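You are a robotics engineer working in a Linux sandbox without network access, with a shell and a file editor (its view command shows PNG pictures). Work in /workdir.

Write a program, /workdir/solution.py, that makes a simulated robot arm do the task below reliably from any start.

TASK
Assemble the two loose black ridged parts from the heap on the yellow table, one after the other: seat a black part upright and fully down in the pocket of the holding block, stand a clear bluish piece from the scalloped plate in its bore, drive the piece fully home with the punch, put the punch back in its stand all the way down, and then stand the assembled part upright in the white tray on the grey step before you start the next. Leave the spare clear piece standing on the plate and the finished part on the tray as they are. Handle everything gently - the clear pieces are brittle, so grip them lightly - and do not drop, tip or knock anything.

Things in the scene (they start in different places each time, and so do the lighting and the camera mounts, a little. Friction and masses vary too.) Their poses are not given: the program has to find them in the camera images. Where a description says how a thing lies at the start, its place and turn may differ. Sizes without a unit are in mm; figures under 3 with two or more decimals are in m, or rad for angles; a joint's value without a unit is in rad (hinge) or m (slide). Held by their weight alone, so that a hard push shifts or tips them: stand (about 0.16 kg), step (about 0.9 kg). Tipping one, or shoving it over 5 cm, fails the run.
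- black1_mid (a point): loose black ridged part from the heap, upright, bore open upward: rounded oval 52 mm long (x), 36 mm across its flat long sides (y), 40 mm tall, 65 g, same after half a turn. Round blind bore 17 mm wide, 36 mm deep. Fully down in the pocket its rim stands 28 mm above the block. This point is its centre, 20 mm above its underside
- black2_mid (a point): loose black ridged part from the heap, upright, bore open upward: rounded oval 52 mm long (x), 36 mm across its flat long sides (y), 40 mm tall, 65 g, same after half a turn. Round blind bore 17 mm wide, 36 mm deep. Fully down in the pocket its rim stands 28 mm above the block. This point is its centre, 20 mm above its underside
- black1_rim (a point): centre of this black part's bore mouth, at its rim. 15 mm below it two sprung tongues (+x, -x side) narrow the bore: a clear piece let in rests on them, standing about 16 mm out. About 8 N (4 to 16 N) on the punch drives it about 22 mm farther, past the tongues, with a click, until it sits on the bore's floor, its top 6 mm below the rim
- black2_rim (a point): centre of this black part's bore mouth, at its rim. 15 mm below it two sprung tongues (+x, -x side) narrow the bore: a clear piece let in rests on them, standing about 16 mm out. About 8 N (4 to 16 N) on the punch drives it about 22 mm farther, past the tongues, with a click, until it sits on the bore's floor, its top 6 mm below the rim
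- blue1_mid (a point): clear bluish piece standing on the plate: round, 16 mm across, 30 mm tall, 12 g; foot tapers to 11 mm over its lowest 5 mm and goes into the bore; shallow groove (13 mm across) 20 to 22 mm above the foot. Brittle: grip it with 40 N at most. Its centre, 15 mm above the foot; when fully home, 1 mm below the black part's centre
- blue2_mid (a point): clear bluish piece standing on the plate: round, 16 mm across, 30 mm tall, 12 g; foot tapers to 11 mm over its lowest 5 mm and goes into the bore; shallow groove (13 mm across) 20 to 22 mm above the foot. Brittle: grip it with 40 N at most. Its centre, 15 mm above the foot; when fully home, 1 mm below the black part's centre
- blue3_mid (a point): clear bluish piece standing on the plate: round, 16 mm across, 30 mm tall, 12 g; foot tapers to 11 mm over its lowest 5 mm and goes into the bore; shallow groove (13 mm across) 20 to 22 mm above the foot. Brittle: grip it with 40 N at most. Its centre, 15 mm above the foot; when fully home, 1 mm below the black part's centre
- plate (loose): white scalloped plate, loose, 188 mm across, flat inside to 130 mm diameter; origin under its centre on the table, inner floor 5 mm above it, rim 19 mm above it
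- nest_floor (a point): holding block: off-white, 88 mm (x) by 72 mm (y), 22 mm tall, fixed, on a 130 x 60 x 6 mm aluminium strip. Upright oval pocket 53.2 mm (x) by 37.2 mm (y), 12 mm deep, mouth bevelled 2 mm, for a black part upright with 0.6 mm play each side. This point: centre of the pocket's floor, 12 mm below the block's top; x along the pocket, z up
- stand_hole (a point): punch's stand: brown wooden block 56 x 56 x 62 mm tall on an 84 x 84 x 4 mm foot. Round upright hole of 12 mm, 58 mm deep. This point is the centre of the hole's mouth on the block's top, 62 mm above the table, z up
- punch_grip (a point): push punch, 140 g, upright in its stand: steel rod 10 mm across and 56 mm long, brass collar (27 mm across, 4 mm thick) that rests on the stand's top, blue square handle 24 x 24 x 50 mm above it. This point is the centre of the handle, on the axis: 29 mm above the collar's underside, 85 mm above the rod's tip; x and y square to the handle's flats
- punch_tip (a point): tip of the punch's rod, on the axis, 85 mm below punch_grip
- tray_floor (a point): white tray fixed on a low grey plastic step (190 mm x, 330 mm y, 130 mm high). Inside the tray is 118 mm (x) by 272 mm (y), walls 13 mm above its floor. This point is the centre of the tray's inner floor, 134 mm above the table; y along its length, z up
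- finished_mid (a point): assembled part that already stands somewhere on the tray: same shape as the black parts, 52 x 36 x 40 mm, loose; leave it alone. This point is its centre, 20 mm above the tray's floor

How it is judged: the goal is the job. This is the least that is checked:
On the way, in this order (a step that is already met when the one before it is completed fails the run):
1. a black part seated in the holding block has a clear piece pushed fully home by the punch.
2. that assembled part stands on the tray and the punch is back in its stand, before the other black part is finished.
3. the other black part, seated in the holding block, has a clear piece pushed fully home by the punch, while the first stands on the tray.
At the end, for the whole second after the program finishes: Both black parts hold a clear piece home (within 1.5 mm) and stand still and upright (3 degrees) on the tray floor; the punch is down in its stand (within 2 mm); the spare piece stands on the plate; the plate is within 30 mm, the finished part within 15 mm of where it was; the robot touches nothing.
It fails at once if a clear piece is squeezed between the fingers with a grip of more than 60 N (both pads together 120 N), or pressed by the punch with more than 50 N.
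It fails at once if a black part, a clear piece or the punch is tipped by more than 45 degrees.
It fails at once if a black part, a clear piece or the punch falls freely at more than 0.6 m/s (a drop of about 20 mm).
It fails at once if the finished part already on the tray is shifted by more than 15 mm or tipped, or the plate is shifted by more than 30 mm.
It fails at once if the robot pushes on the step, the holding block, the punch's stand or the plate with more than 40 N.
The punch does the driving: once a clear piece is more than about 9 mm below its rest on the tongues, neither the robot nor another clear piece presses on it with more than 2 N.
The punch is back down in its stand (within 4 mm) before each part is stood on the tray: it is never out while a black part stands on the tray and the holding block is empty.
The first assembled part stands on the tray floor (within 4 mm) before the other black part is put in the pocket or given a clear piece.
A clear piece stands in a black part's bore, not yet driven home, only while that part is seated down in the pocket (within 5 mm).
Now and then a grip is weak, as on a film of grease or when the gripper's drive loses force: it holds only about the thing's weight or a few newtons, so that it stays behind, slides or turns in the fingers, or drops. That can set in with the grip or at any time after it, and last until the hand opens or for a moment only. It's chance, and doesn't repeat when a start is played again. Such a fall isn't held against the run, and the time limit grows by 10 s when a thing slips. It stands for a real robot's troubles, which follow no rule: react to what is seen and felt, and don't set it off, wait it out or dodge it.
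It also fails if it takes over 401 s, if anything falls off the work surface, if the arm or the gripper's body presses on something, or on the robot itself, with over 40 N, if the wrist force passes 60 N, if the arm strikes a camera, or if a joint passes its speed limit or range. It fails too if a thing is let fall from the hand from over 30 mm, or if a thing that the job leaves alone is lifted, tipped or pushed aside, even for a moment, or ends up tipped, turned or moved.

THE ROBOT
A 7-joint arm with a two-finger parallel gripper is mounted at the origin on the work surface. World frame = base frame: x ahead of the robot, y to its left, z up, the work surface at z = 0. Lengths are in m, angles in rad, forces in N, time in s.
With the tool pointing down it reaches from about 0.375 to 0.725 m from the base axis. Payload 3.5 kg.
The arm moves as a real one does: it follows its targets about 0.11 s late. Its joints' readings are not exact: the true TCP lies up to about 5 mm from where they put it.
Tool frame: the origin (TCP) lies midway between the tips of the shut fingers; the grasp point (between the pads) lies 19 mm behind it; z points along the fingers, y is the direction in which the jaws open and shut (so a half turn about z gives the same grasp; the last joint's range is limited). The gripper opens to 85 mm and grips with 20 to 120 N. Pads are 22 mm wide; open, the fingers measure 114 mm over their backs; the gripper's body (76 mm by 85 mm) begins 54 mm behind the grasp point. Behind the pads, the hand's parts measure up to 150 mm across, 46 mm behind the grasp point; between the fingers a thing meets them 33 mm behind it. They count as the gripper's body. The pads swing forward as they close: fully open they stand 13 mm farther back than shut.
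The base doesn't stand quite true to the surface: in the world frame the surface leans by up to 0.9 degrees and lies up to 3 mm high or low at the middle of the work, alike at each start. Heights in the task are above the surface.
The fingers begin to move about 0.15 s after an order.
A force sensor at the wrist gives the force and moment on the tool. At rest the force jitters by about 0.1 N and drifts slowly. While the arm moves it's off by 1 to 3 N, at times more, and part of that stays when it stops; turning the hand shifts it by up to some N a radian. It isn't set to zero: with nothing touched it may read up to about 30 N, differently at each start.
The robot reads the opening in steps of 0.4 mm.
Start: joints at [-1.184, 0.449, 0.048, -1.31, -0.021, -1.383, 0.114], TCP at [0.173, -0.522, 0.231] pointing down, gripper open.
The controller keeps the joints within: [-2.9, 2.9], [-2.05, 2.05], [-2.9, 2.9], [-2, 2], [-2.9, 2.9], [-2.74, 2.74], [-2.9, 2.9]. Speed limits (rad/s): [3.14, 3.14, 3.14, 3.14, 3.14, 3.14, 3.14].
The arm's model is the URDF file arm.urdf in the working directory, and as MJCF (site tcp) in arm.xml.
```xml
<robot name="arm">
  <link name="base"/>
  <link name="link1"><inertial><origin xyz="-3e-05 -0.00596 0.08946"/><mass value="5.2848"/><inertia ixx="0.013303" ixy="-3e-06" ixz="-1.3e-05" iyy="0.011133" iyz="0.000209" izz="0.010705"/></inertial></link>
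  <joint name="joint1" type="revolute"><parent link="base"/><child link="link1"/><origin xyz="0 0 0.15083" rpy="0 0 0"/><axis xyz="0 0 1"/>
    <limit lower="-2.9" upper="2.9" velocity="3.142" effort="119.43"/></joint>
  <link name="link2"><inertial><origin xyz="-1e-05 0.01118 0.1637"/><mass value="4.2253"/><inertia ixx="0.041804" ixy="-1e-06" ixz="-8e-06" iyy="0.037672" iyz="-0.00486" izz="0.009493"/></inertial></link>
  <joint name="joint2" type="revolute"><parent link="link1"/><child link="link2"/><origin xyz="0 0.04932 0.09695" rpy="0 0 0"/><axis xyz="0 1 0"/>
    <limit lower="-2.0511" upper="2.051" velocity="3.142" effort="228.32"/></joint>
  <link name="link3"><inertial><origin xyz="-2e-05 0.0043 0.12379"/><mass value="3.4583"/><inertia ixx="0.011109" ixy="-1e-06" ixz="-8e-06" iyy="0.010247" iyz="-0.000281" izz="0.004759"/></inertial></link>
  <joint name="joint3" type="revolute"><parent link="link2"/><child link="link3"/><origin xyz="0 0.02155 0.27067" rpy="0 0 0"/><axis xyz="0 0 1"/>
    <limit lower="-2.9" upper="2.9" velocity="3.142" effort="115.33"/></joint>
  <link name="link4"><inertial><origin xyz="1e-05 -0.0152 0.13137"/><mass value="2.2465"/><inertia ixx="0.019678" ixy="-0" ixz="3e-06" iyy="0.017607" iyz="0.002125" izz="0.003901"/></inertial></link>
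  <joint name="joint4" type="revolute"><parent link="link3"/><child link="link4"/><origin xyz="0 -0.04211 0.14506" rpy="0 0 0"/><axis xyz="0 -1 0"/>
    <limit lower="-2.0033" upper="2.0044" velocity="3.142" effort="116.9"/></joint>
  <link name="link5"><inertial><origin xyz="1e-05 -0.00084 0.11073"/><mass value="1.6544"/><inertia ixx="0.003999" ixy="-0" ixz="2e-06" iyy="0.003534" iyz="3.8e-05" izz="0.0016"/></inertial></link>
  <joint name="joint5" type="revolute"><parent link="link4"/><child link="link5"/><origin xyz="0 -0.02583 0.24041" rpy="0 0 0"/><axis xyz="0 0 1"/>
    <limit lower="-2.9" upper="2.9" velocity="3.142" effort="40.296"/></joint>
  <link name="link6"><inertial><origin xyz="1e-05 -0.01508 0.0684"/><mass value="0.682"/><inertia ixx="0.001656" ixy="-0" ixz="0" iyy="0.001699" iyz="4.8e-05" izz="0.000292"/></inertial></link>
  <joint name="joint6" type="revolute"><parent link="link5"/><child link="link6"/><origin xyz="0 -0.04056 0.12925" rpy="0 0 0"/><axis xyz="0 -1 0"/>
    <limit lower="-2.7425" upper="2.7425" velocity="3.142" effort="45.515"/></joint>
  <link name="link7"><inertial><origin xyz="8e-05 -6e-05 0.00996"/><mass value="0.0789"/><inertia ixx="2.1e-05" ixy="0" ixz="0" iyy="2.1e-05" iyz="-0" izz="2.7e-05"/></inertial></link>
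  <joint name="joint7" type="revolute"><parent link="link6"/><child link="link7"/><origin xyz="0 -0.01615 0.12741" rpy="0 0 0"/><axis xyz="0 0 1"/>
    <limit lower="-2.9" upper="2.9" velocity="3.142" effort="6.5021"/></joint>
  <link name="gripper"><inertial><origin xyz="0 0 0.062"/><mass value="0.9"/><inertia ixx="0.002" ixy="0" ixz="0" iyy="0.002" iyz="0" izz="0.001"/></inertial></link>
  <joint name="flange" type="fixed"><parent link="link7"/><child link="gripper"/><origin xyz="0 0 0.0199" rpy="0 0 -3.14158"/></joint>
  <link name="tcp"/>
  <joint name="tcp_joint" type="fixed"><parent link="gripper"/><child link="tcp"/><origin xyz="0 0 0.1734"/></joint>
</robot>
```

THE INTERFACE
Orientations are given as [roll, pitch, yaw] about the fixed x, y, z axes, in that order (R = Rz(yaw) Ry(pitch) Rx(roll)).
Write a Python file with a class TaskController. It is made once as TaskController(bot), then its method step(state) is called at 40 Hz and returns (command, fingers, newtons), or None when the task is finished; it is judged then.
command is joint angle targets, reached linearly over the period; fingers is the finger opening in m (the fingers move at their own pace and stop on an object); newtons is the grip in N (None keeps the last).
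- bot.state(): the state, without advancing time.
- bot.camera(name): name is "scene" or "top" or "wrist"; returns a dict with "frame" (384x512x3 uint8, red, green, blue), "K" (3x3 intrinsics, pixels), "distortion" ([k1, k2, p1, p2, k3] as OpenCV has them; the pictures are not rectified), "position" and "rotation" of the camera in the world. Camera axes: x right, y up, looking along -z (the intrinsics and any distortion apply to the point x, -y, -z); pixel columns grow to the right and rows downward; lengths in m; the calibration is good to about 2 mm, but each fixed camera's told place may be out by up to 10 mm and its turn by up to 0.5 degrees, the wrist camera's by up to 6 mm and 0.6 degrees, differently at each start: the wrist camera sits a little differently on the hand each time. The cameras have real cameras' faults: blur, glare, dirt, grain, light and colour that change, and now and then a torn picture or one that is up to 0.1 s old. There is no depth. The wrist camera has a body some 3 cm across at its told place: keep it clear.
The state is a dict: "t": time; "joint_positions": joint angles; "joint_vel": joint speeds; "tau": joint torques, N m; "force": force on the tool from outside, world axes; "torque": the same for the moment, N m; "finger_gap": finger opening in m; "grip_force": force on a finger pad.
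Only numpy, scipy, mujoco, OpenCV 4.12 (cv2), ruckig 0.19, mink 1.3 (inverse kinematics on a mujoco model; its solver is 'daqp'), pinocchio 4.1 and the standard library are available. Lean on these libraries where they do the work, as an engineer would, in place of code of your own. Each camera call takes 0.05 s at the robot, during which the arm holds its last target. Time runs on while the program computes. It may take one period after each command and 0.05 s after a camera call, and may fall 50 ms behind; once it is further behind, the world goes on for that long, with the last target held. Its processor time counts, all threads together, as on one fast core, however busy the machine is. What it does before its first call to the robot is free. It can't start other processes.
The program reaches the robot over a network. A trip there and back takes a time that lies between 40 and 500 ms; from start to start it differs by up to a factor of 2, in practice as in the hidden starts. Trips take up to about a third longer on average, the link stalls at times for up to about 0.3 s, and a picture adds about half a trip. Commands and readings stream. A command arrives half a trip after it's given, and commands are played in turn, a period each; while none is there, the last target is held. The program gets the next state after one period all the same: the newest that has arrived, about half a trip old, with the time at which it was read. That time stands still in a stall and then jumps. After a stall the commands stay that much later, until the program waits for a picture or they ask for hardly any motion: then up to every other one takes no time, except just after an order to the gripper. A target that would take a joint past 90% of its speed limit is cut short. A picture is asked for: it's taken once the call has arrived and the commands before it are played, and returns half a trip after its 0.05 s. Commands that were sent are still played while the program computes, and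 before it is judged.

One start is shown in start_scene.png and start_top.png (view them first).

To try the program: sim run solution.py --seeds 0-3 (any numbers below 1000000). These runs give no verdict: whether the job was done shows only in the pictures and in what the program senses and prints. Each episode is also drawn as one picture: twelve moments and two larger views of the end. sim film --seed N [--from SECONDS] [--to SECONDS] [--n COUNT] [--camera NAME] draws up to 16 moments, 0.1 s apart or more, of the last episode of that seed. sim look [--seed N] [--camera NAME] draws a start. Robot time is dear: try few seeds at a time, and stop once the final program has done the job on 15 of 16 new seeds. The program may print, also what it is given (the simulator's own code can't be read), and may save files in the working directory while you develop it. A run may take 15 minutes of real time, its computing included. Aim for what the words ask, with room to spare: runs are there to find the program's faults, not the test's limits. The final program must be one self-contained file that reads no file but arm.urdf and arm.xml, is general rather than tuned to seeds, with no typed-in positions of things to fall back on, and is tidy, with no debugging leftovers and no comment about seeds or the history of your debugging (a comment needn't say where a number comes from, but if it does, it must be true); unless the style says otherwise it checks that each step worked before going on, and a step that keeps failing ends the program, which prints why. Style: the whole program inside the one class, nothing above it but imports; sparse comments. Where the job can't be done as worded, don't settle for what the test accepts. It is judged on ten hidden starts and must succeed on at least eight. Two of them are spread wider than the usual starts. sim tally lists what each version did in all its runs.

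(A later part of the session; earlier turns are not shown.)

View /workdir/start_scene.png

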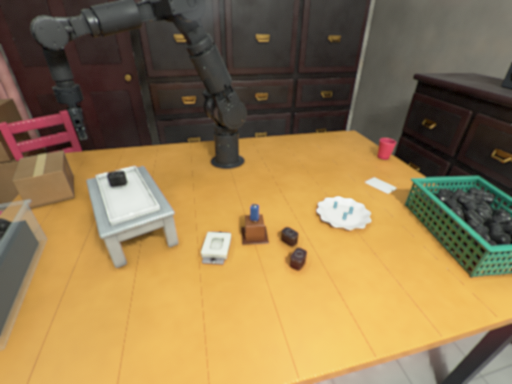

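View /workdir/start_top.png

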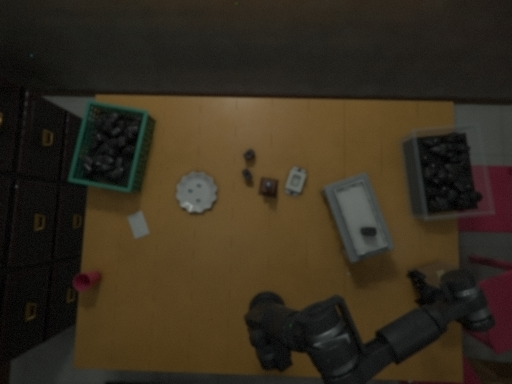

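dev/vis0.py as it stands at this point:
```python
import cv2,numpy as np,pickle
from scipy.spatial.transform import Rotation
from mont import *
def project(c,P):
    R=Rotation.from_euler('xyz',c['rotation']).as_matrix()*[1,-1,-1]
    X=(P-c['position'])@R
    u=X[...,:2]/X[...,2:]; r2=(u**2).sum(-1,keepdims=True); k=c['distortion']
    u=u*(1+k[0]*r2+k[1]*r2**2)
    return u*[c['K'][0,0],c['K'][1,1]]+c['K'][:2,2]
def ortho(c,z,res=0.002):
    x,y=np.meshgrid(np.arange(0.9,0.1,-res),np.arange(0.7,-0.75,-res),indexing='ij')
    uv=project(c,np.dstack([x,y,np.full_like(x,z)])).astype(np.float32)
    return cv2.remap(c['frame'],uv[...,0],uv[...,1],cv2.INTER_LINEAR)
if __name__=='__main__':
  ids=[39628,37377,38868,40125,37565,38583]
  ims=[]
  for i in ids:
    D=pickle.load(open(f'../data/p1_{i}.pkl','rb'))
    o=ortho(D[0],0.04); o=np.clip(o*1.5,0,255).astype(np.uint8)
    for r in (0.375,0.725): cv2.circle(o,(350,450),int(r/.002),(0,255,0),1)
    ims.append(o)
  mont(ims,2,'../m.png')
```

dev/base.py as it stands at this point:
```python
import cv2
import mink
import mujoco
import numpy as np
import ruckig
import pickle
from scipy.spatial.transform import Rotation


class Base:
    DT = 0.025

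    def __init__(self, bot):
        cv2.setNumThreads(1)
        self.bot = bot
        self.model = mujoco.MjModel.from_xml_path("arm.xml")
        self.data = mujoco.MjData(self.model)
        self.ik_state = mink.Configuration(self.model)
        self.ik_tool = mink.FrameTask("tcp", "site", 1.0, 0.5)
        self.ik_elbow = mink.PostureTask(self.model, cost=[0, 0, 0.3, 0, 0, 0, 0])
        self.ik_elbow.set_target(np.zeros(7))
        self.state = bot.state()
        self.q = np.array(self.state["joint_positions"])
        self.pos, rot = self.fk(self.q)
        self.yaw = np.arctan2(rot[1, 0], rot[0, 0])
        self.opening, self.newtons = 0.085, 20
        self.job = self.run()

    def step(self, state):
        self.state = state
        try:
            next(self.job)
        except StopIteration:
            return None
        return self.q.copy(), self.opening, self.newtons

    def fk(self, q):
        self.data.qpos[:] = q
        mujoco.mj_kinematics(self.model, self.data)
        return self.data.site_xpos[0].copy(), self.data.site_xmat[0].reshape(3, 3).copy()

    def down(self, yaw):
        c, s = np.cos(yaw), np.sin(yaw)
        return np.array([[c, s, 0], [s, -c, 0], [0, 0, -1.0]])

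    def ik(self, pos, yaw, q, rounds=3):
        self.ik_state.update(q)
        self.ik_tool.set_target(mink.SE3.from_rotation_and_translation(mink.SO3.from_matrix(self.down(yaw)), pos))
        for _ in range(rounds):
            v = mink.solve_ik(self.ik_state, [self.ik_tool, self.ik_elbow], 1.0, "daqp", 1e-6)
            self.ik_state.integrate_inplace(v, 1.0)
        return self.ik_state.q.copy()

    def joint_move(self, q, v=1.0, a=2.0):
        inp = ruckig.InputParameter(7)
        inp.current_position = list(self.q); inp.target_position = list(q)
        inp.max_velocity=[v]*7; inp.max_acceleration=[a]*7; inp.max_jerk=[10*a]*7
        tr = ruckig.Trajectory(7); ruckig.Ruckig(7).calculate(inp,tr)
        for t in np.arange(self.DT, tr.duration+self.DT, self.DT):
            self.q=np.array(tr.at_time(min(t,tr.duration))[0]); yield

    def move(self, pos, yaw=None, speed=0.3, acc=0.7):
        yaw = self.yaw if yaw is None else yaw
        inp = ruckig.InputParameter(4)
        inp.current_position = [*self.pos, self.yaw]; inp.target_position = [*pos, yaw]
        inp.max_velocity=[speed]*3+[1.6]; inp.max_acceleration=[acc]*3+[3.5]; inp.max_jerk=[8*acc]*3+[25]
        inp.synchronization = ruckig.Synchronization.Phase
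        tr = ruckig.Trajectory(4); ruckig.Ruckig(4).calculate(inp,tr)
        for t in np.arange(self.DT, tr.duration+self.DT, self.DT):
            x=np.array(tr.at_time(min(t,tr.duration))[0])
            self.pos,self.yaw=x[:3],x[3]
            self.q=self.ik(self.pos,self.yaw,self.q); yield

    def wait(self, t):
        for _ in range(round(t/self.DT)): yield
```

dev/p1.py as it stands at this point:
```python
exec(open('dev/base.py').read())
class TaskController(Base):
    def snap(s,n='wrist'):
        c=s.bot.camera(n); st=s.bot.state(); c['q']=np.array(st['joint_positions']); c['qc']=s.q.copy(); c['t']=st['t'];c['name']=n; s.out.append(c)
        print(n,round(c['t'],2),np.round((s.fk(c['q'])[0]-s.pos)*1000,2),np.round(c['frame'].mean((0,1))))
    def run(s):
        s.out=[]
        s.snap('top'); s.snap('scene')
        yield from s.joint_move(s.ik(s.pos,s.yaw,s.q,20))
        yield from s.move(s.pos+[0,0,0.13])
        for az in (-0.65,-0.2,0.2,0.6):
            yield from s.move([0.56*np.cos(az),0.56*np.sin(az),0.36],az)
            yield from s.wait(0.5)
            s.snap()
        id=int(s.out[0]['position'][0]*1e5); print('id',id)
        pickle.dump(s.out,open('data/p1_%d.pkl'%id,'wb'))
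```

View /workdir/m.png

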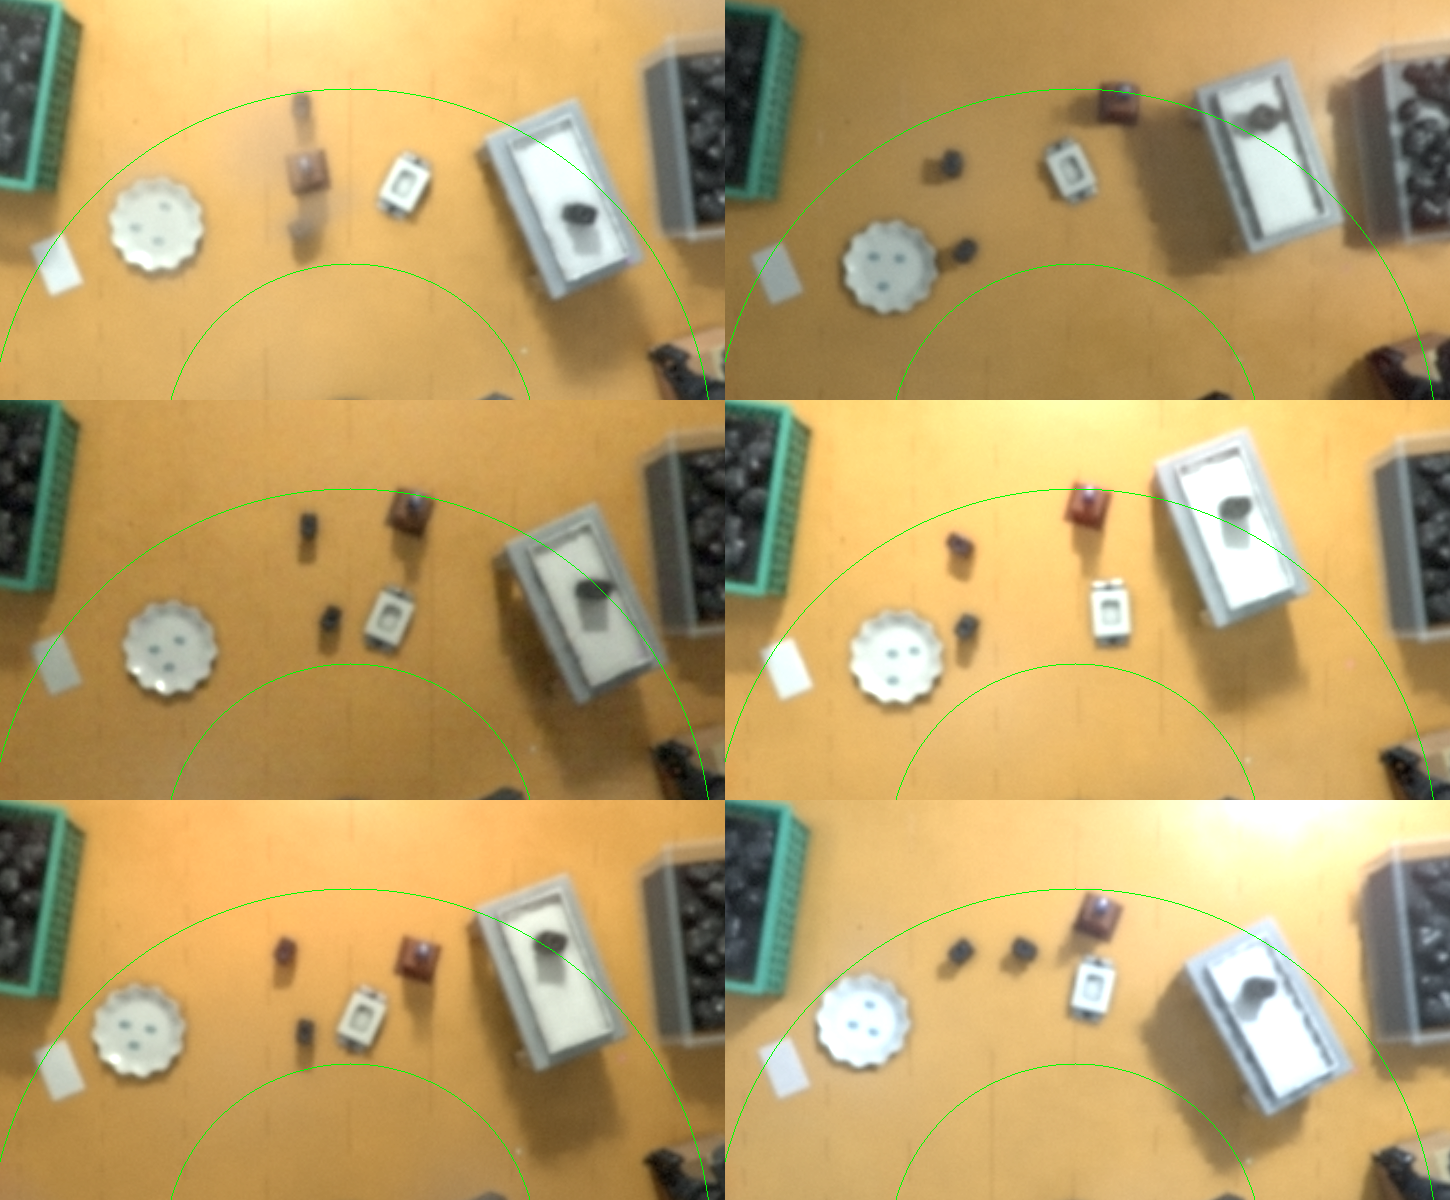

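```bash
cd /workdir/dev; cat > coarse.py <<'E'
class Coarse:
    def project(self, c, P):
        R=Rotation.from_euler('xyz',c['rotation']).as_matrix()*[1,-1,-1]
        X=(P-c['position'])@R
        u=X[...,:2]/X[...,2:]; r2=(u**2).sum(-1,keepdims=True); k=c['distortion']
        u=u*(1+k[0]*r2+k[1]*r2**2)
        return u*[c['K'][0,0],c['K'][1,1]]+c['K'][:2,2]
    def features(self,c):
        if 'f' in c: return c['f']
        im=cv2.GaussianBlur(c['frame'].astype(np.float32),(0,0),1.0)
        r,g,b=cv2.split(im)
        s=im[:250:4,::4].reshape(-1,3); s=s[s[:,0]>1.3*s[:,2]+5]
        table=np.median(s,0)
        ramp=lambda x,a,b:np.clip((x-a)/(b-a),0,1)
        t=(table[2]+4)/(table[0]+4)
        pale=ramp((b+4)/(r+4),t+0.35*(0.9-t),t+0.75*(0.9-t))
        lit=ramp(g/table[0],0.33,0.55)
        c['f']=dict(pale=pale,white=pale*lit,black=pale*(1-lit),blue=ramp((b-np.maximum(g,r))/(b+15),0.08,0.25),cyan=ramp((g+b-2*r)/(g+b+20),0.02,0.12))
        return c['f']
    def mosaic(self,views,name,z,lo,hi,res):
        x,y=np.meshgrid(np.arange(lo[0],hi[0],res),np.arange(lo[1],hi[1],res))
        P=np.dstack([x,y,np.full_like(x,z)])
        tot=np.zeros(x.shape,np.float32); n=tot+1e-3
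        for c in views:
            uv=self.project(c,P).astype(np.float32); u,v=uv[...,0],uv[...,1]
            ok=(u>2)&(u<509)&(v>2)&((v<240)|((v<325)&(abs(u-256)<70)))
            w=ok*np.float32(1)
            tot+=w*cv2.remap(self.features(c)[name],u,v,cv2.INTER_LINEAR); n+=w
        return tot/n,x,y
    def match(self,views,name,z,size,corner,margin,turn,lo=(0.15,-0.75),hi=(0.9,0.75),res=0.004,avoid=(),reach=(0.3,0.8)):
        f,x,y=self.mosaic(views,name,z,lo,hi,res)
        n=int((np.hypot(*size)/2+margin)/res)+1
        a,b=np.meshgrid(*[np.arange(-n,n+1)*res]*2)
        r=np.hypot(x,y); ok=(r>reach[0])&(r<reach[1])
        for p,rad in avoid: ok&=np.hypot(x-p[0],y-p[1])>rad
        best=(-9,)
        for yaw in np.arange(0,turn or 0.01,np.radians(7.5)):
            c,s=np.cos(yaw),np.sin(yaw)
            d=np.abs([c*a+s*b,c*b-s*a])-(np.array(size)/2-corner)[:,None,None]
            d=np.hypot(*np.maximum(d,0))+np.minimum(d.max(0),0)-corner
            inner=np.clip(0.5-d/res,0,1); ring=np.clip(0.5-(d-margin)/res,0,1)-inner
            sc=cv2.filter2D(f,-1,(inner/inner.sum()-ring/ring.sum()).astype(np.float32),borderType=cv2.BORDER_CONSTANT)*ok
            i=np.unravel_index(sc.argmax(),sc.shape)
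            if sc[i]>best[0]: best=(sc[i],x[i],y[i],yaw)
        return np.array(best[1:]),best[0]
    def locate(self,V):
        o={}
        o['step']=self.match(V,'pale',0.13,(0.19,0.33),0.005,0.02,np.pi,reach=(0.35,0.78))
        st=o['step'][0]; ax=np.array([-np.sin(st[2]),np.cos(st[2])])
        av=[(st[:2]+k*ax,0.13) for k in (-0.1,0,0.1)]
        o['plate']=self.match(V,'white',0.015,(0.18,0.18),0.09,0.02,0,avoid=av)
        av.append((o['plate'][0],0.1))
        o['nest']=self.match(V,'white',0.02,(0.11,0.072),0.02,0.015,np.pi,avoid=av,reach=(0.33,0.74))
        av.append((o['nest'][0],0.055))
        o['punch']=self.match(V,'blue',0.10,(0.03,0.03),0.015,0.015,0,avoid=av)
        av.append((o['punch'][0],0.055))
        for k in ('b1','b2'):
            o[k]=self.match(V,'black',0.03,(0.054,0.04),0.012,0.012,np.pi,avoid=av)
            av.append((o[k][0],0.04))
        p=o['plate'][0]; av=[]
        for k in ('p1','p2','p3'):
            o[k]=self.match(V,'cyan',0.02,(0.016,0.016),0.008,0.008,0,lo=p[:2]-0.08,hi=p[:2]+0.08,res=0.002,avoid=av)
            av.append((o[k][0],0.02))
        return o
E
cat > t_coarse.py <<'E'
from vis0 import *
import time
exec(open('coarse.py').read())
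C=Coarse()
ims=[]
for i in [39628,37377,38868,40125,37565,38583]:
    D=pickle.load(open(f'../data/p1_{i}.pkl','rb'))[2:]
    t=time.time();o=C.locate(D);print(i,round(time.time()-t,2),{k:(np.round(v[0],3).tolist(),round(float(v[1]),2)) for k,v in o.items()})
    for c in D:
        im=c['frame'].copy()
        for k,z in dict(step=.13,plate=.01,nest=.02,punch=.1,b1=.04,b2=.04,p1=.02,p2=.02,p3=.02).items():
            p=o[k][0]; a=project(c,np.array([[*p[:2],z],[p[0]+.03*np.cos(p[2]),p[1]+.03*np.sin(p[2]),z]])).astype(int)
            cv2.circle(im,tuple(a[0]),3,(0,255,0),-1);cv2.line(im,tuple(a[0]),tuple(a[1]),(255,0,0),1)
        ims.append(im)
mont(ims,4,'../m.png',0.75)
E
python t_coarse.py
```

View /workdir/m.png

```text
39628 0.44 {'step': ([0.49, -0.402, 1.963], 0.82), 'plate': ([0.442, 0.394, 0.0], 0.81), 'nest': ([0.362, 0.594, 0.393], 0.89), 'punch': ([0.554, 0.082, 0.0], 0.42), 'b1': ([0.434, 0.094, 2.094], 0.64), 'b2': ([0.686, 0.098, 3.011], 0.51), 'p1': ([0.434, 0.434, 0.0], 0.65), 'p2': ([0.406, 0.386, 0.0], 0.54), 'p3': ([0.478, 0.374, 0.0], 0.51)}
37377 0.45 {'step': ([0.574, -0.37, 1.963], 0.62), 'plate': ([0.37, 0.366, 0.0], 0.83), 'nest': ([0.362, 0.598, 0.393], 0.9), 'punch': ([0.706, -0.106, 0.0], 0.27), 'b1': ([0.402, 0.21, 2.094], 0.6), 'b2': ([0.582, 0.238, 2.618], 0.58), 'p1': ([0.326, 0.378, 0.0], 0.7), 'p2': ([0.392, 0.396, 0.0], 0.63), 'p3': ([0.39, 0.344, 0.0], 0.62)}
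38868 0.47 {'step': ([0.474, -0.438, 1.963], 0.76), 'plate': ([0.394, 0.358, 0.0], 0.74), 'nest': ([0.37, 0.59, 0.393], 0.9), 'punch': ([0.674, -0.13, 0.0], 0.35), 'b1': ([0.454, 0.034, 2.749], 0.71), 'b2': ([0.642, 0.074, 3.011], 0.63), 'p1': ([0.41, 0.338, 0.0], 0.67), 'p2': ([0.392, 0.39, 0.0], 0.67), 'p3': ([0.356, 0.36, 0.0], 0.64)}
40125 0.47 {'step': ([0.602, -0.294, 1.963], 0.66), 'plate': ([0.386, 0.374, 0.0], 0.82), 'nest': ([0.366, 0.598, 0.393], 0.89), 'punch': ([0.698, -0.018, 0.0], 0.5), 'b1': ([0.446, 0.226, 2.618], 0.66), 'b2': ([0.614, 0.238, 1.047], 0.64), 'p1': ([0.394, 0.378, 0.0], 0.68), 'p2': ([0.334, 0.378, 0.0], 0.67), 'p3': ([0.4, 0.332, 0.0], 0.67)}
37565 0.46 {'step': ([0.554, -0.378, 1.963], 0.71), 'plate': ([0.446, 0.43, 0.0], 0.86), 'nest': ([0.37, 0.594, 0.393], 0.9), 'punch': ([0.598, -0.142, 0.0], 0.4), 'b1': ([0.446, 0.09, 2.88], 0.63), 'b2': ([0.61, 0.13, 2.618], 0.63), 'p1': ([0.456, 0.46, 0.0], 0.72), 'p2': ([0.448, 0.406, 0.0], 0.68), 'p3': ([0.416, 0.438, 0.0], 0.65)}
38583 0.47 {'step': ([0.474, -0.366, 2.094], 0.93), 'plate': ([0.47, 0.434, 0.0], 0.85), 'nest': ([0.378, 0.594, 0.393], 0.9), 'punch': ([0.686, -0.054, 0.0], 0.5), 'b1': ([0.61, 0.102, 1.309], 0.62), 'b2': ([0.606, 0.226, 2.094], 0.59), 'p1': ([0.5, 0.418, 0.0], 0.72), 'p2': ([0.458, 0.454, 0.0], 0.7), 'p3': ([0.444, 0.41, 0.0], 0.68)}
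```

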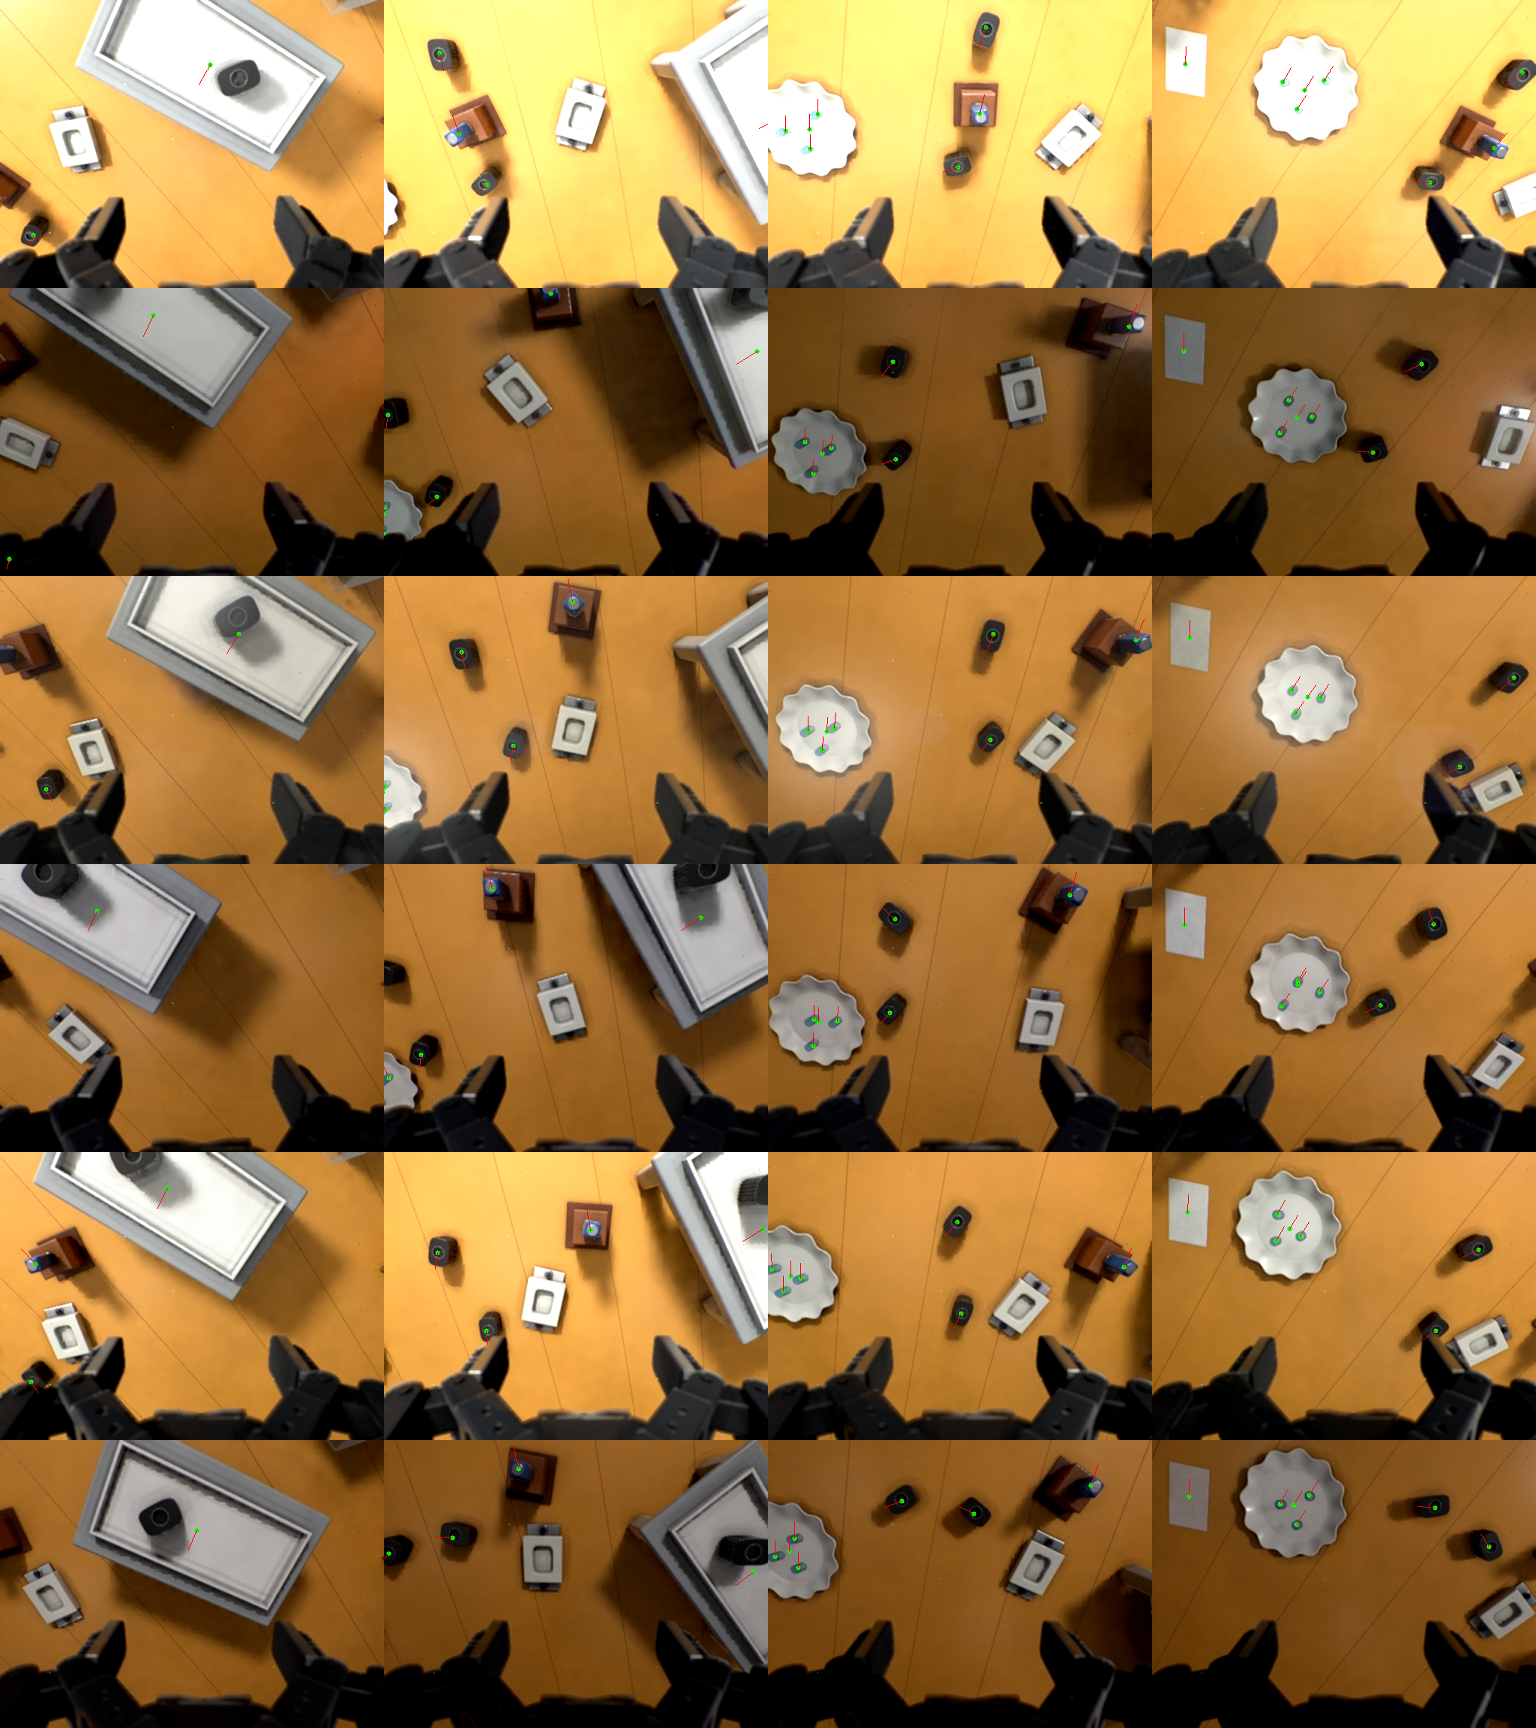

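```bash
cd /workdir/dev; python - <<'E'
s=open('coarse.py').read()
s=s.replace("c['f']=dict(","""gx,gy=cv2.spatialGradient(im[...,1].astype(np.uint8)); edge=ramp(np.hypot(gx.astype(np.float32),gy)/(g+10),0.1,0.4)
        c['f']=dict(edge=edge,""")
s=s.replace("avoid=(),reach=(0.3,0.8)):","avoid=(),reach=(0.3,0.8),gate=1):").replace("BORDER_CONSTANT)*ok","BORDER_CONSTANT)*ok*gate")
s=s.replace("        o['nest']=self.match(V,'white',0.02,(0.11,0.072),0.02,0.015,np.pi,avoid=av,reach=(0.33,0.74))","""        e=self.mosaic(V,'edge',0.02,(0.15,-0.75),(0.9,0.75),0.004)[0]; e=np.clip(cv2.blur(e,(11,11))/0.1,0,1)
        o['nest']=self.match(V,'white',0.02,(0.11,0.072),0.02,0.015,np.pi,avoid=av,gate=e)""")
open('coarse.py','w').write(s)
s=open('base.py').read()
s=s.replace("return np.array([[c, s, 0], [s, -c, 0], [0, 0, -1.0]])","return Rotation.from_rotvec([*self.tilt,0]).as_matrix()@np.array([[c, s, 0], [s, -c, 0], [0, 0, -1.0]])")
s=s.replace("self.opening, self.newtons = 0.085, 20","self.opening, self.newtons = 0.085, 20; self.tilt=np.zeros(2)")
s=s.replace("yaw=None, speed=0.3","yaw=None, tilt=(0,0), speed=0.3").replace("InputParameter(4)","InputParameter(6)").replace("Trajectory(4); ruckig.Ruckig(4)","Trajectory(6); ruckig.Ruckig(6)")
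s=s.replace("self.yaw]; inp.target_position = [*pos, yaw]","self.yaw,*self.tilt]; inp.target_position = [*pos, yaw,*tilt]").replace("+[1.6]","+[1.6,.6,.6]").replace("+[3.5]","+[3.5,2,2]").replace("+[25]","+[25,15,15]")
s=s.replace("self.pos,self.yaw=x[:3],x[3]","self.pos,self.yaw,self.tilt=x[:3],x[3],x[4:]")
open('base.py','w').write(s)
E
python t_coarse.py | grep -o "'nest'[^)]*)"
cat > p2.py <<'E'
exec(open('dev/base.py').read());exec(open('dev/coarse.py').read())
class TaskController(Base,Coarse):
    def snap(s,tag,n='wrist'):
        yield from s.wait(0.4)
        c=s.bot.camera(n); st=s.bot.state(); c['q']=np.array(st['joint_positions']); c['qc']=s.q.copy(); c['t']=st['t'];c['tag']=tag; s.out.append(c)
    def over(s,p,z,rel,tag,lean=0):
        az=np.arctan2(p[1],p[0]); yaw=az+rel
        u=np.array([np.cos(yaw),np.sin(yaw),0])
        tilt=lean*np.array([u[1],-u[0]])
        if lean==0: pos=np.array([p[0],p[1],z])-0.06*u
        else: pos=np.array([p[0],p[1],z])-u*(0.03+np.tan(lean)*z)
        r=np.hypot(*pos[:2]); pos[:2]*=np.clip(r,0.39,0.71)/r
        yield from s.move(pos,yaw,tilt)
        yield from s.snap(tag)
    def run(s):
        s.out=[]; s.log=[]
        id=int(s.bot.camera('top')['position'][0]*1e5); print('id',id)
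        yield from s.joint_move(s.ik(s.pos,s.yaw,s.q,20))
        yield from s.move(s.pos+[0,0,0.1])
        for az in (-0.66,-0.22,0.22,0.66):
            yield from s.move([0.52*np.cos(az),0.52*np.sin(az),0.46],az,0.2*np.array([np.sin(az),-np.cos(az)]))
            yield from s.snap('survey')
        o=s.locate(s.out); print({k:(np.round(v[0],3).tolist(),round(float(v[1]),2)) for k,v in o.items()})
        P={k:v[0] for k,v in o.items()}
        yield from s.over(P['plate'],0.19,0,'plate')
        yield from s.over(P['plate'],0.08,0,'plate')
        yield from s.over(P['plate'],0.08,1.6,'plate')
        yield from s.over(P['plate'],0.19,-1.6,'plate')
        for k in ('b1','b2','punch'):
            yield from s.over(P[k],0.17,-1.57,k)
            yield from s.over(P[k],0.17,0,k)
            yield from s.over(P[k],0.17,1.57,k)
        for rel,lean in ((2.6,0),(1.57,0),(1.57,0.35),(0,0),(0,-0.3),(-1.57,0.35),(-1.57,0),(-2.6,0)):
            yield from s.over(P['nest'],0.19,rel,'nest',lean)
        yield from s.move([*s.pos[:2],0.3])
        yield from s.over(P['step'],0.36,0,'step')
        yield from s.over(P['step'],0.36,1.57,'step')
        s.opening=0.0
        obs=[(P['plate'],0.17),(P['nest'],0.14),(P['punch'],0.15),(P['b1'],0.11),(P['b2'],0.11),(P['step'],0.3)]
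        cand=[np.array([r*np.cos(a),r*np.sin(a)]) for r in np.arange(0.39,0.71,0.02) for a in np.arange(-0.4,0.9,0.04)]
        cand=[c for c in cand if all(np.hypot(*(c-p[:2]))>d for p,d in obs)]
        for tgt in ((0.4,-0.1),(0.7,0.1),(0.35,0.3)):
            c=min(cand,key=lambda c:np.hypot(*(c-tgt)))
            yield from s.move([*c,0.25],np.arctan2(c[1],c[0]))
            yield from s.move([*c,0.012]); yield from s.snap('shut')
            F=[]
            for _ in range(10): F.append(s.state['force']); yield
            f0=np.mean(F,0); L=[]
            while s.pos[2]>-0.012 and s.state['force'][2]-f0[2]<3:
                s.pos=s.pos-[0,0,0.002*s.DT]; s.q=s.ik(s.pos,s.yaw,s.q); yield
                L.append([s.state['t'],s.pos[2],s.fk(s.state['joint_positions'])[0][2],*(s.state['force']-f0)])
            for _ in range(20):
                yield
                L.append([s.state['t'],s.pos[2],s.fk(s.state['joint_positions'])[0][2],*(s.state['force']-f0)])
            s.log.append((c,np.array(L))); print(c,np.round(np.array(L)[-36::4]*[1,1e3,1e3,1,1,1],2))
            yield from s.move([*c,0.25])
        for c in s.out: c.pop('f',None)
        pickle.dump((s.out,P,s.log),open('data/p2_%d.pkl'%id,'wb'))
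E
cd ..; time sim run dev/p2.py --seeds 0-2
```

```text
'nest': ([0.534, -0.114, 2.618], 0.67)
'nest': ([0.582, 0.002, 0.524], 0.62)
'nest': ([0.462, -0.09, 2.749], 0.75)
'nest': ([0.486, -0.066, 0.131], 0.77)
'nest': ([0.482, -0.03, 2.749], 0.68)
'nest': ([0.546, -0.042, 2.88], 0.65)
seed 0: ran (106.83 s, 0.47 s of it while the program computed)
  peaks (forces smoothed over 0.04 s; joint_speed as a share of its limit): {'wrist_N': 15.11, 'joint_speed': 0.69}
  printed:
    id 39628
    {'step': ([0.49, -0.398, 1.963], 0.94), 'plate': ([0.442, 0.394, 0.0], 0.79), 'nest': ([0.534, -0.114, 2.618], 0.71), 'punch': ([0.554, 0.082, 0.0], 0.34), 'b1': ([0.434, 0.098, 2.094], 0.64), 'b2': ([0.686, 0.098, 3.011], 0.47), 'p1': ([0.436, 0.434, 0.0], 0.6), 'p2': ([0.48, 0.374, 0.0], 0.52), 'p3': ([0.406, 0.39, 0.0], 0.5)}
    [ 0.37882181 -0.09270402] [[ 8.182e+01 -3.650e+00  1.210e+00 -3.000e-02  1.200e-01  2.700e-01]
     [ 8.188e+01 -3.850e+00  1.120e+00 -2.000e-02  2.500e-01  4.000e-02]
     [ 8.199e+01 -4.050e+00  9.800e-01 -3.000e-02  1.200e-01  2.300e-01]
     [ 8.212e+01 -4.250e+00  6.500e-01 -1.500e-01 -1.200e-01  0.000e+00]
     [ 8.221e+01 -4.400e+00  5.200e-01 -2.500e-01  4.300e-01  4.550e+00]
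     [ 8.230e+01 -4.400e+00  4.800e-01 -1.300e-01  8.500e-01  7.670e+00]
     [ 8.242e+01 -4.400e+00  4.300e-01 -1.300e-01  1.220e+00  1.135e+01]
     [ 8.247e+01 -4.400e+00  4.100e-01  7.000e-02  1.350e+00  1.294e+01]
     [ 8.261e+01 -4.400e+00  3.800e-01  2.200e-01  1.510e+00  1.541e+01]]
    [0.65497244 0.21705093] [[ 9.154e+01  5.350e+00  6.240e+00 -5.000e-02 -1.000e-02  1.400e-01]
     [ 9.162e+01  5.150e+00  6.020e+00 -5.000e-02  7.000e-02  9.000e-02]
     [ 9.175e+01  4.950e+00  5.870e+00 -3.700e-01 -2.000e-02  8.900e-01]
     [ 9.188e+01  4.750e+00  5.830e+00 -3.100e-01  8.000e-02  2.300e+00]
     [ 9.196e+01  4.600e+00  5.810e+00 -4.200e-01  2.900e-01  3.330e+00]
     [ 9.203e+01  4.600e+00  5.790e+00 -2.100e-01  1.500e-01  4.680e+00]
     [ 9.209e+01  4.600e+00  5.770e+00 -7.000e-01  4.200e-01  5.980e+00]
     [ 9.213e+01  4.600e+00  5.760e+00 -4.900e-01  3.800e-01  6.530e+00]
     [ 9.229e+01  4.600e+00  5.740e+00 -5.500e-01  6.300e-01  7.850e+00]]
    [0.30824035 0.27034772] [[ 1.0294e+02  2.2000e+00  4.9500e+00 -1.3000e-01 -3.0000e-02  8.0000e-02]
     [ 1.0299e+02  2.0000e+00  4.8500e+00 -3.7000e-01  1.5000e-01 -1.3000e-01]
     [ 1.0308e+02  1.8000e+00  4.6800e+00 -2.9000e-01  1.6000e-01 -8.0000e-02]
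     [ 1.0324e+02  1.6000e+00  4.4300e+00 -2.2000e-01  3.0000e-02  1.3000e-01]
     [ 1.0334e+02  1.4500e+00  4.2800e+00 -1.1300e+00  4.2000e-01  4.1500e+00]
     [ 1.0343e+02  1.4500e+00  4.2400e+00 -9.9000e-01  3.8000e-01  7.1600e+00]
     [ 1.0353e+02  1.4500e+00  4.2100e+00 -1.3400e+00  4.8000e-01  9.8200e+00]
     [ 1.0360e+02  1.4500e+00  4.1900e+00 -1.3500e+00  5.1000e-01  1.1430e+01]
     [ 1.0369e+02  1.4500e+00  4.1600e+00 -1.4400e+00  6.9000e-01  1.4340e+01]]
seed 1: stopped at 72.70 s: the arm or the gripper's body pressed on something with over 40 N (arm forearm on table_c0) (72.7 s, 0.49 s of it while the program computed)
  peaks (forces smoothed over 0.04 s; joint_speed as a share of its limit): {'wrist_N': 5.29, 'joint_speed': 0.9}
  printed:
    id 37377
    {'step': ([0.582, -0.37, 1.963], 0.79), 'plate': ([0.37, 0.366, 0.0], 0.83), 'nest': ([0.574, -0.002, 0.393], 0.68), 'punch': ([0.714, -0.106, 0.0], 0.37), 'b1': ([0.582, 0.242, 2.88], 0.54), 'b2': ([0.402, 0.21, 2.356], 0.51), 'p1': ([0.33, 0.378, 0.0], 0.82), 'p2': ([0.392, 0.398, 0.0], 0.7), 'p3': ([0.39, 0.344, 0.0], 0.66)}
seed 2: ran (108.41 s, 0.54 s of it while the program computed)
  peaks (forces smoothed over 0.04 s; joint_speed as a share of its limit): {'wrist_N': 16.12, 'joint_speed': 0.76}
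  printed:
    id 38868
    {'step': ([0.474, -0.438, 1.963], 0.9), 'plate': ([0.398, 0.358, 0.0], 0.82), 'nest': ([0.462, -0.09, 2.749], 0.77), 'punch': ([0.67, -0.13, 0.0], 0.23), 'b1': ([0.454, 0.034, 2.88], 0.61), 'b2': ([0.642, 0.074, 3.011], 0.59), 'p1': ([0.358, 0.36, 0.0], 0.71), 'p2': ([0.394, 0.39, 0.0], 0.71), 'p3': ([0.412, 0.338, 0.0], 0.67)}
    [0.37020181 0.12268096] [[ 8.187e+01 -1.350e+00  3.690e+00  2.100e-01  7.000e-02 -6.000e-02]
     [ 8.199e+01 -1.550e+00  3.390e+00  1.000e-01 -2.500e-01 -9.000e-02]
     [ 8.210e+01 -1.750e+00  3.190e+00  1.500e-01 -1.500e-01 -2.000e-01]
     [ 8.218e+01 -1.950e+00  3.060e+00  0.000e+00 -1.100e-01  2.300e-01]
     [ 8.230e+01 -2.100e+00  2.960e+00 -2.300e-01  3.800e-01  5.160e+00]
     [ 8.239e+01 -2.100e+00  2.920e+00 -4.600e-01  3.100e-01  7.530e+00]
     [ 8.248e+01 -2.100e+00  2.880e+00 -6.000e-01  5.000e-01  1.095e+01]
     [ 8.257e+01 -2.100e+00  2.850e+00 -9.000e-01  9.000e-01  1.356e+01]
     [ 8.266e+01 -2.100e+00  2.820e+00 -6.300e-01  1.030e+00  1.614e+01]]
    [0.66312825 0.1906854 ] [[ 9.175e+01  5.000e+00  5.850e+00 -0.000e+00  7.000e-02 -7.000e-02]
     [ 9.188e+01  4.800e+00  5.630e+00 -1.400e-01  7.000e-02  2.500e-01]
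     [ 9.198e+01  4.600e+00  5.590e+00 -4.400e-01  1.100e-01  1.690e+00]
     [ 9.202e+01  4.400e+00  5.580e+00 -2.400e-01  2.000e-02  2.020e+00]
     [ 9.218e+01  4.250e+00  5.540e+00 -6.400e-01  6.400e-01  4.020e+00]
     [ 9.228e+01  4.250e+00  5.510e+00 -7.500e-01  8.800e-01  6.300e+00]
     [ 9.238e+01  4.250e+00  5.500e+00 -7.400e-01  9.900e-01  6.940e+00]
     [ 9.248e+01  4.250e+00  5.480e+00 -8.800e-01  1.090e+00  7.760e+00]
     [ 9.257e+01  4.250e+00  5.480e+00 -8.200e-01  1.370e+00  8.270e+00]]
    [0.33844948 0.19378325] [[ 1.0447e+02 -6.0000e-01  4.5500e+00  3.0000e-01  1.3000e-01  1.7000e-01]
     [ 1.0461e+02 -8.0000e-01  4.2800e+00  8.0000e-02  1.9000e-01  2.7000e-01]
     [ 1.0468e+02 -1.0000e+00  4.1000e+00  1.0000e-02  2.4000e-01 -2.0000e-02]
     [ 1.0472e+02 -1.2000e+00  4.0000e+00  1.0000e-01  1.2000e-01 -3.0000e-02]
     [ 1.0488e+02 -1.3500e+00  3.7000e+00 -3.9000e-01  4.6000e-01  3.9800e+00]
     [ 1.0496e+02 -1.3500e+00  3.6700e+00 -4.6000e-01  5.3000e-01  5.9200e+00]
     [ 1.0510e+02 -1.3500e+00  3.6500e+00 -5.2000e-01  7.5000e-01  7.1400e+00]
     [ 1.0519e+02 -1.3500e+00  3.5800e+00 -8.4000e-01  1.0800e+00  1.2420e+01]
     [ 1.0531e+02 -1.3500e+00  3.5500e+00 -8.5000e-01  1.2800e+00  1.5230e+01]]
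seed 0 drawn, picture: /workdir/pics/film_11_0.png
seed 1 drawn, picture: /workdir/pics/film_11_1.png
seed 2 drawn, picture: /workdir/pics/film_11_2.png
3 run

real	2m13.659s
user	0m0.027s
sys	0m0.004s
```

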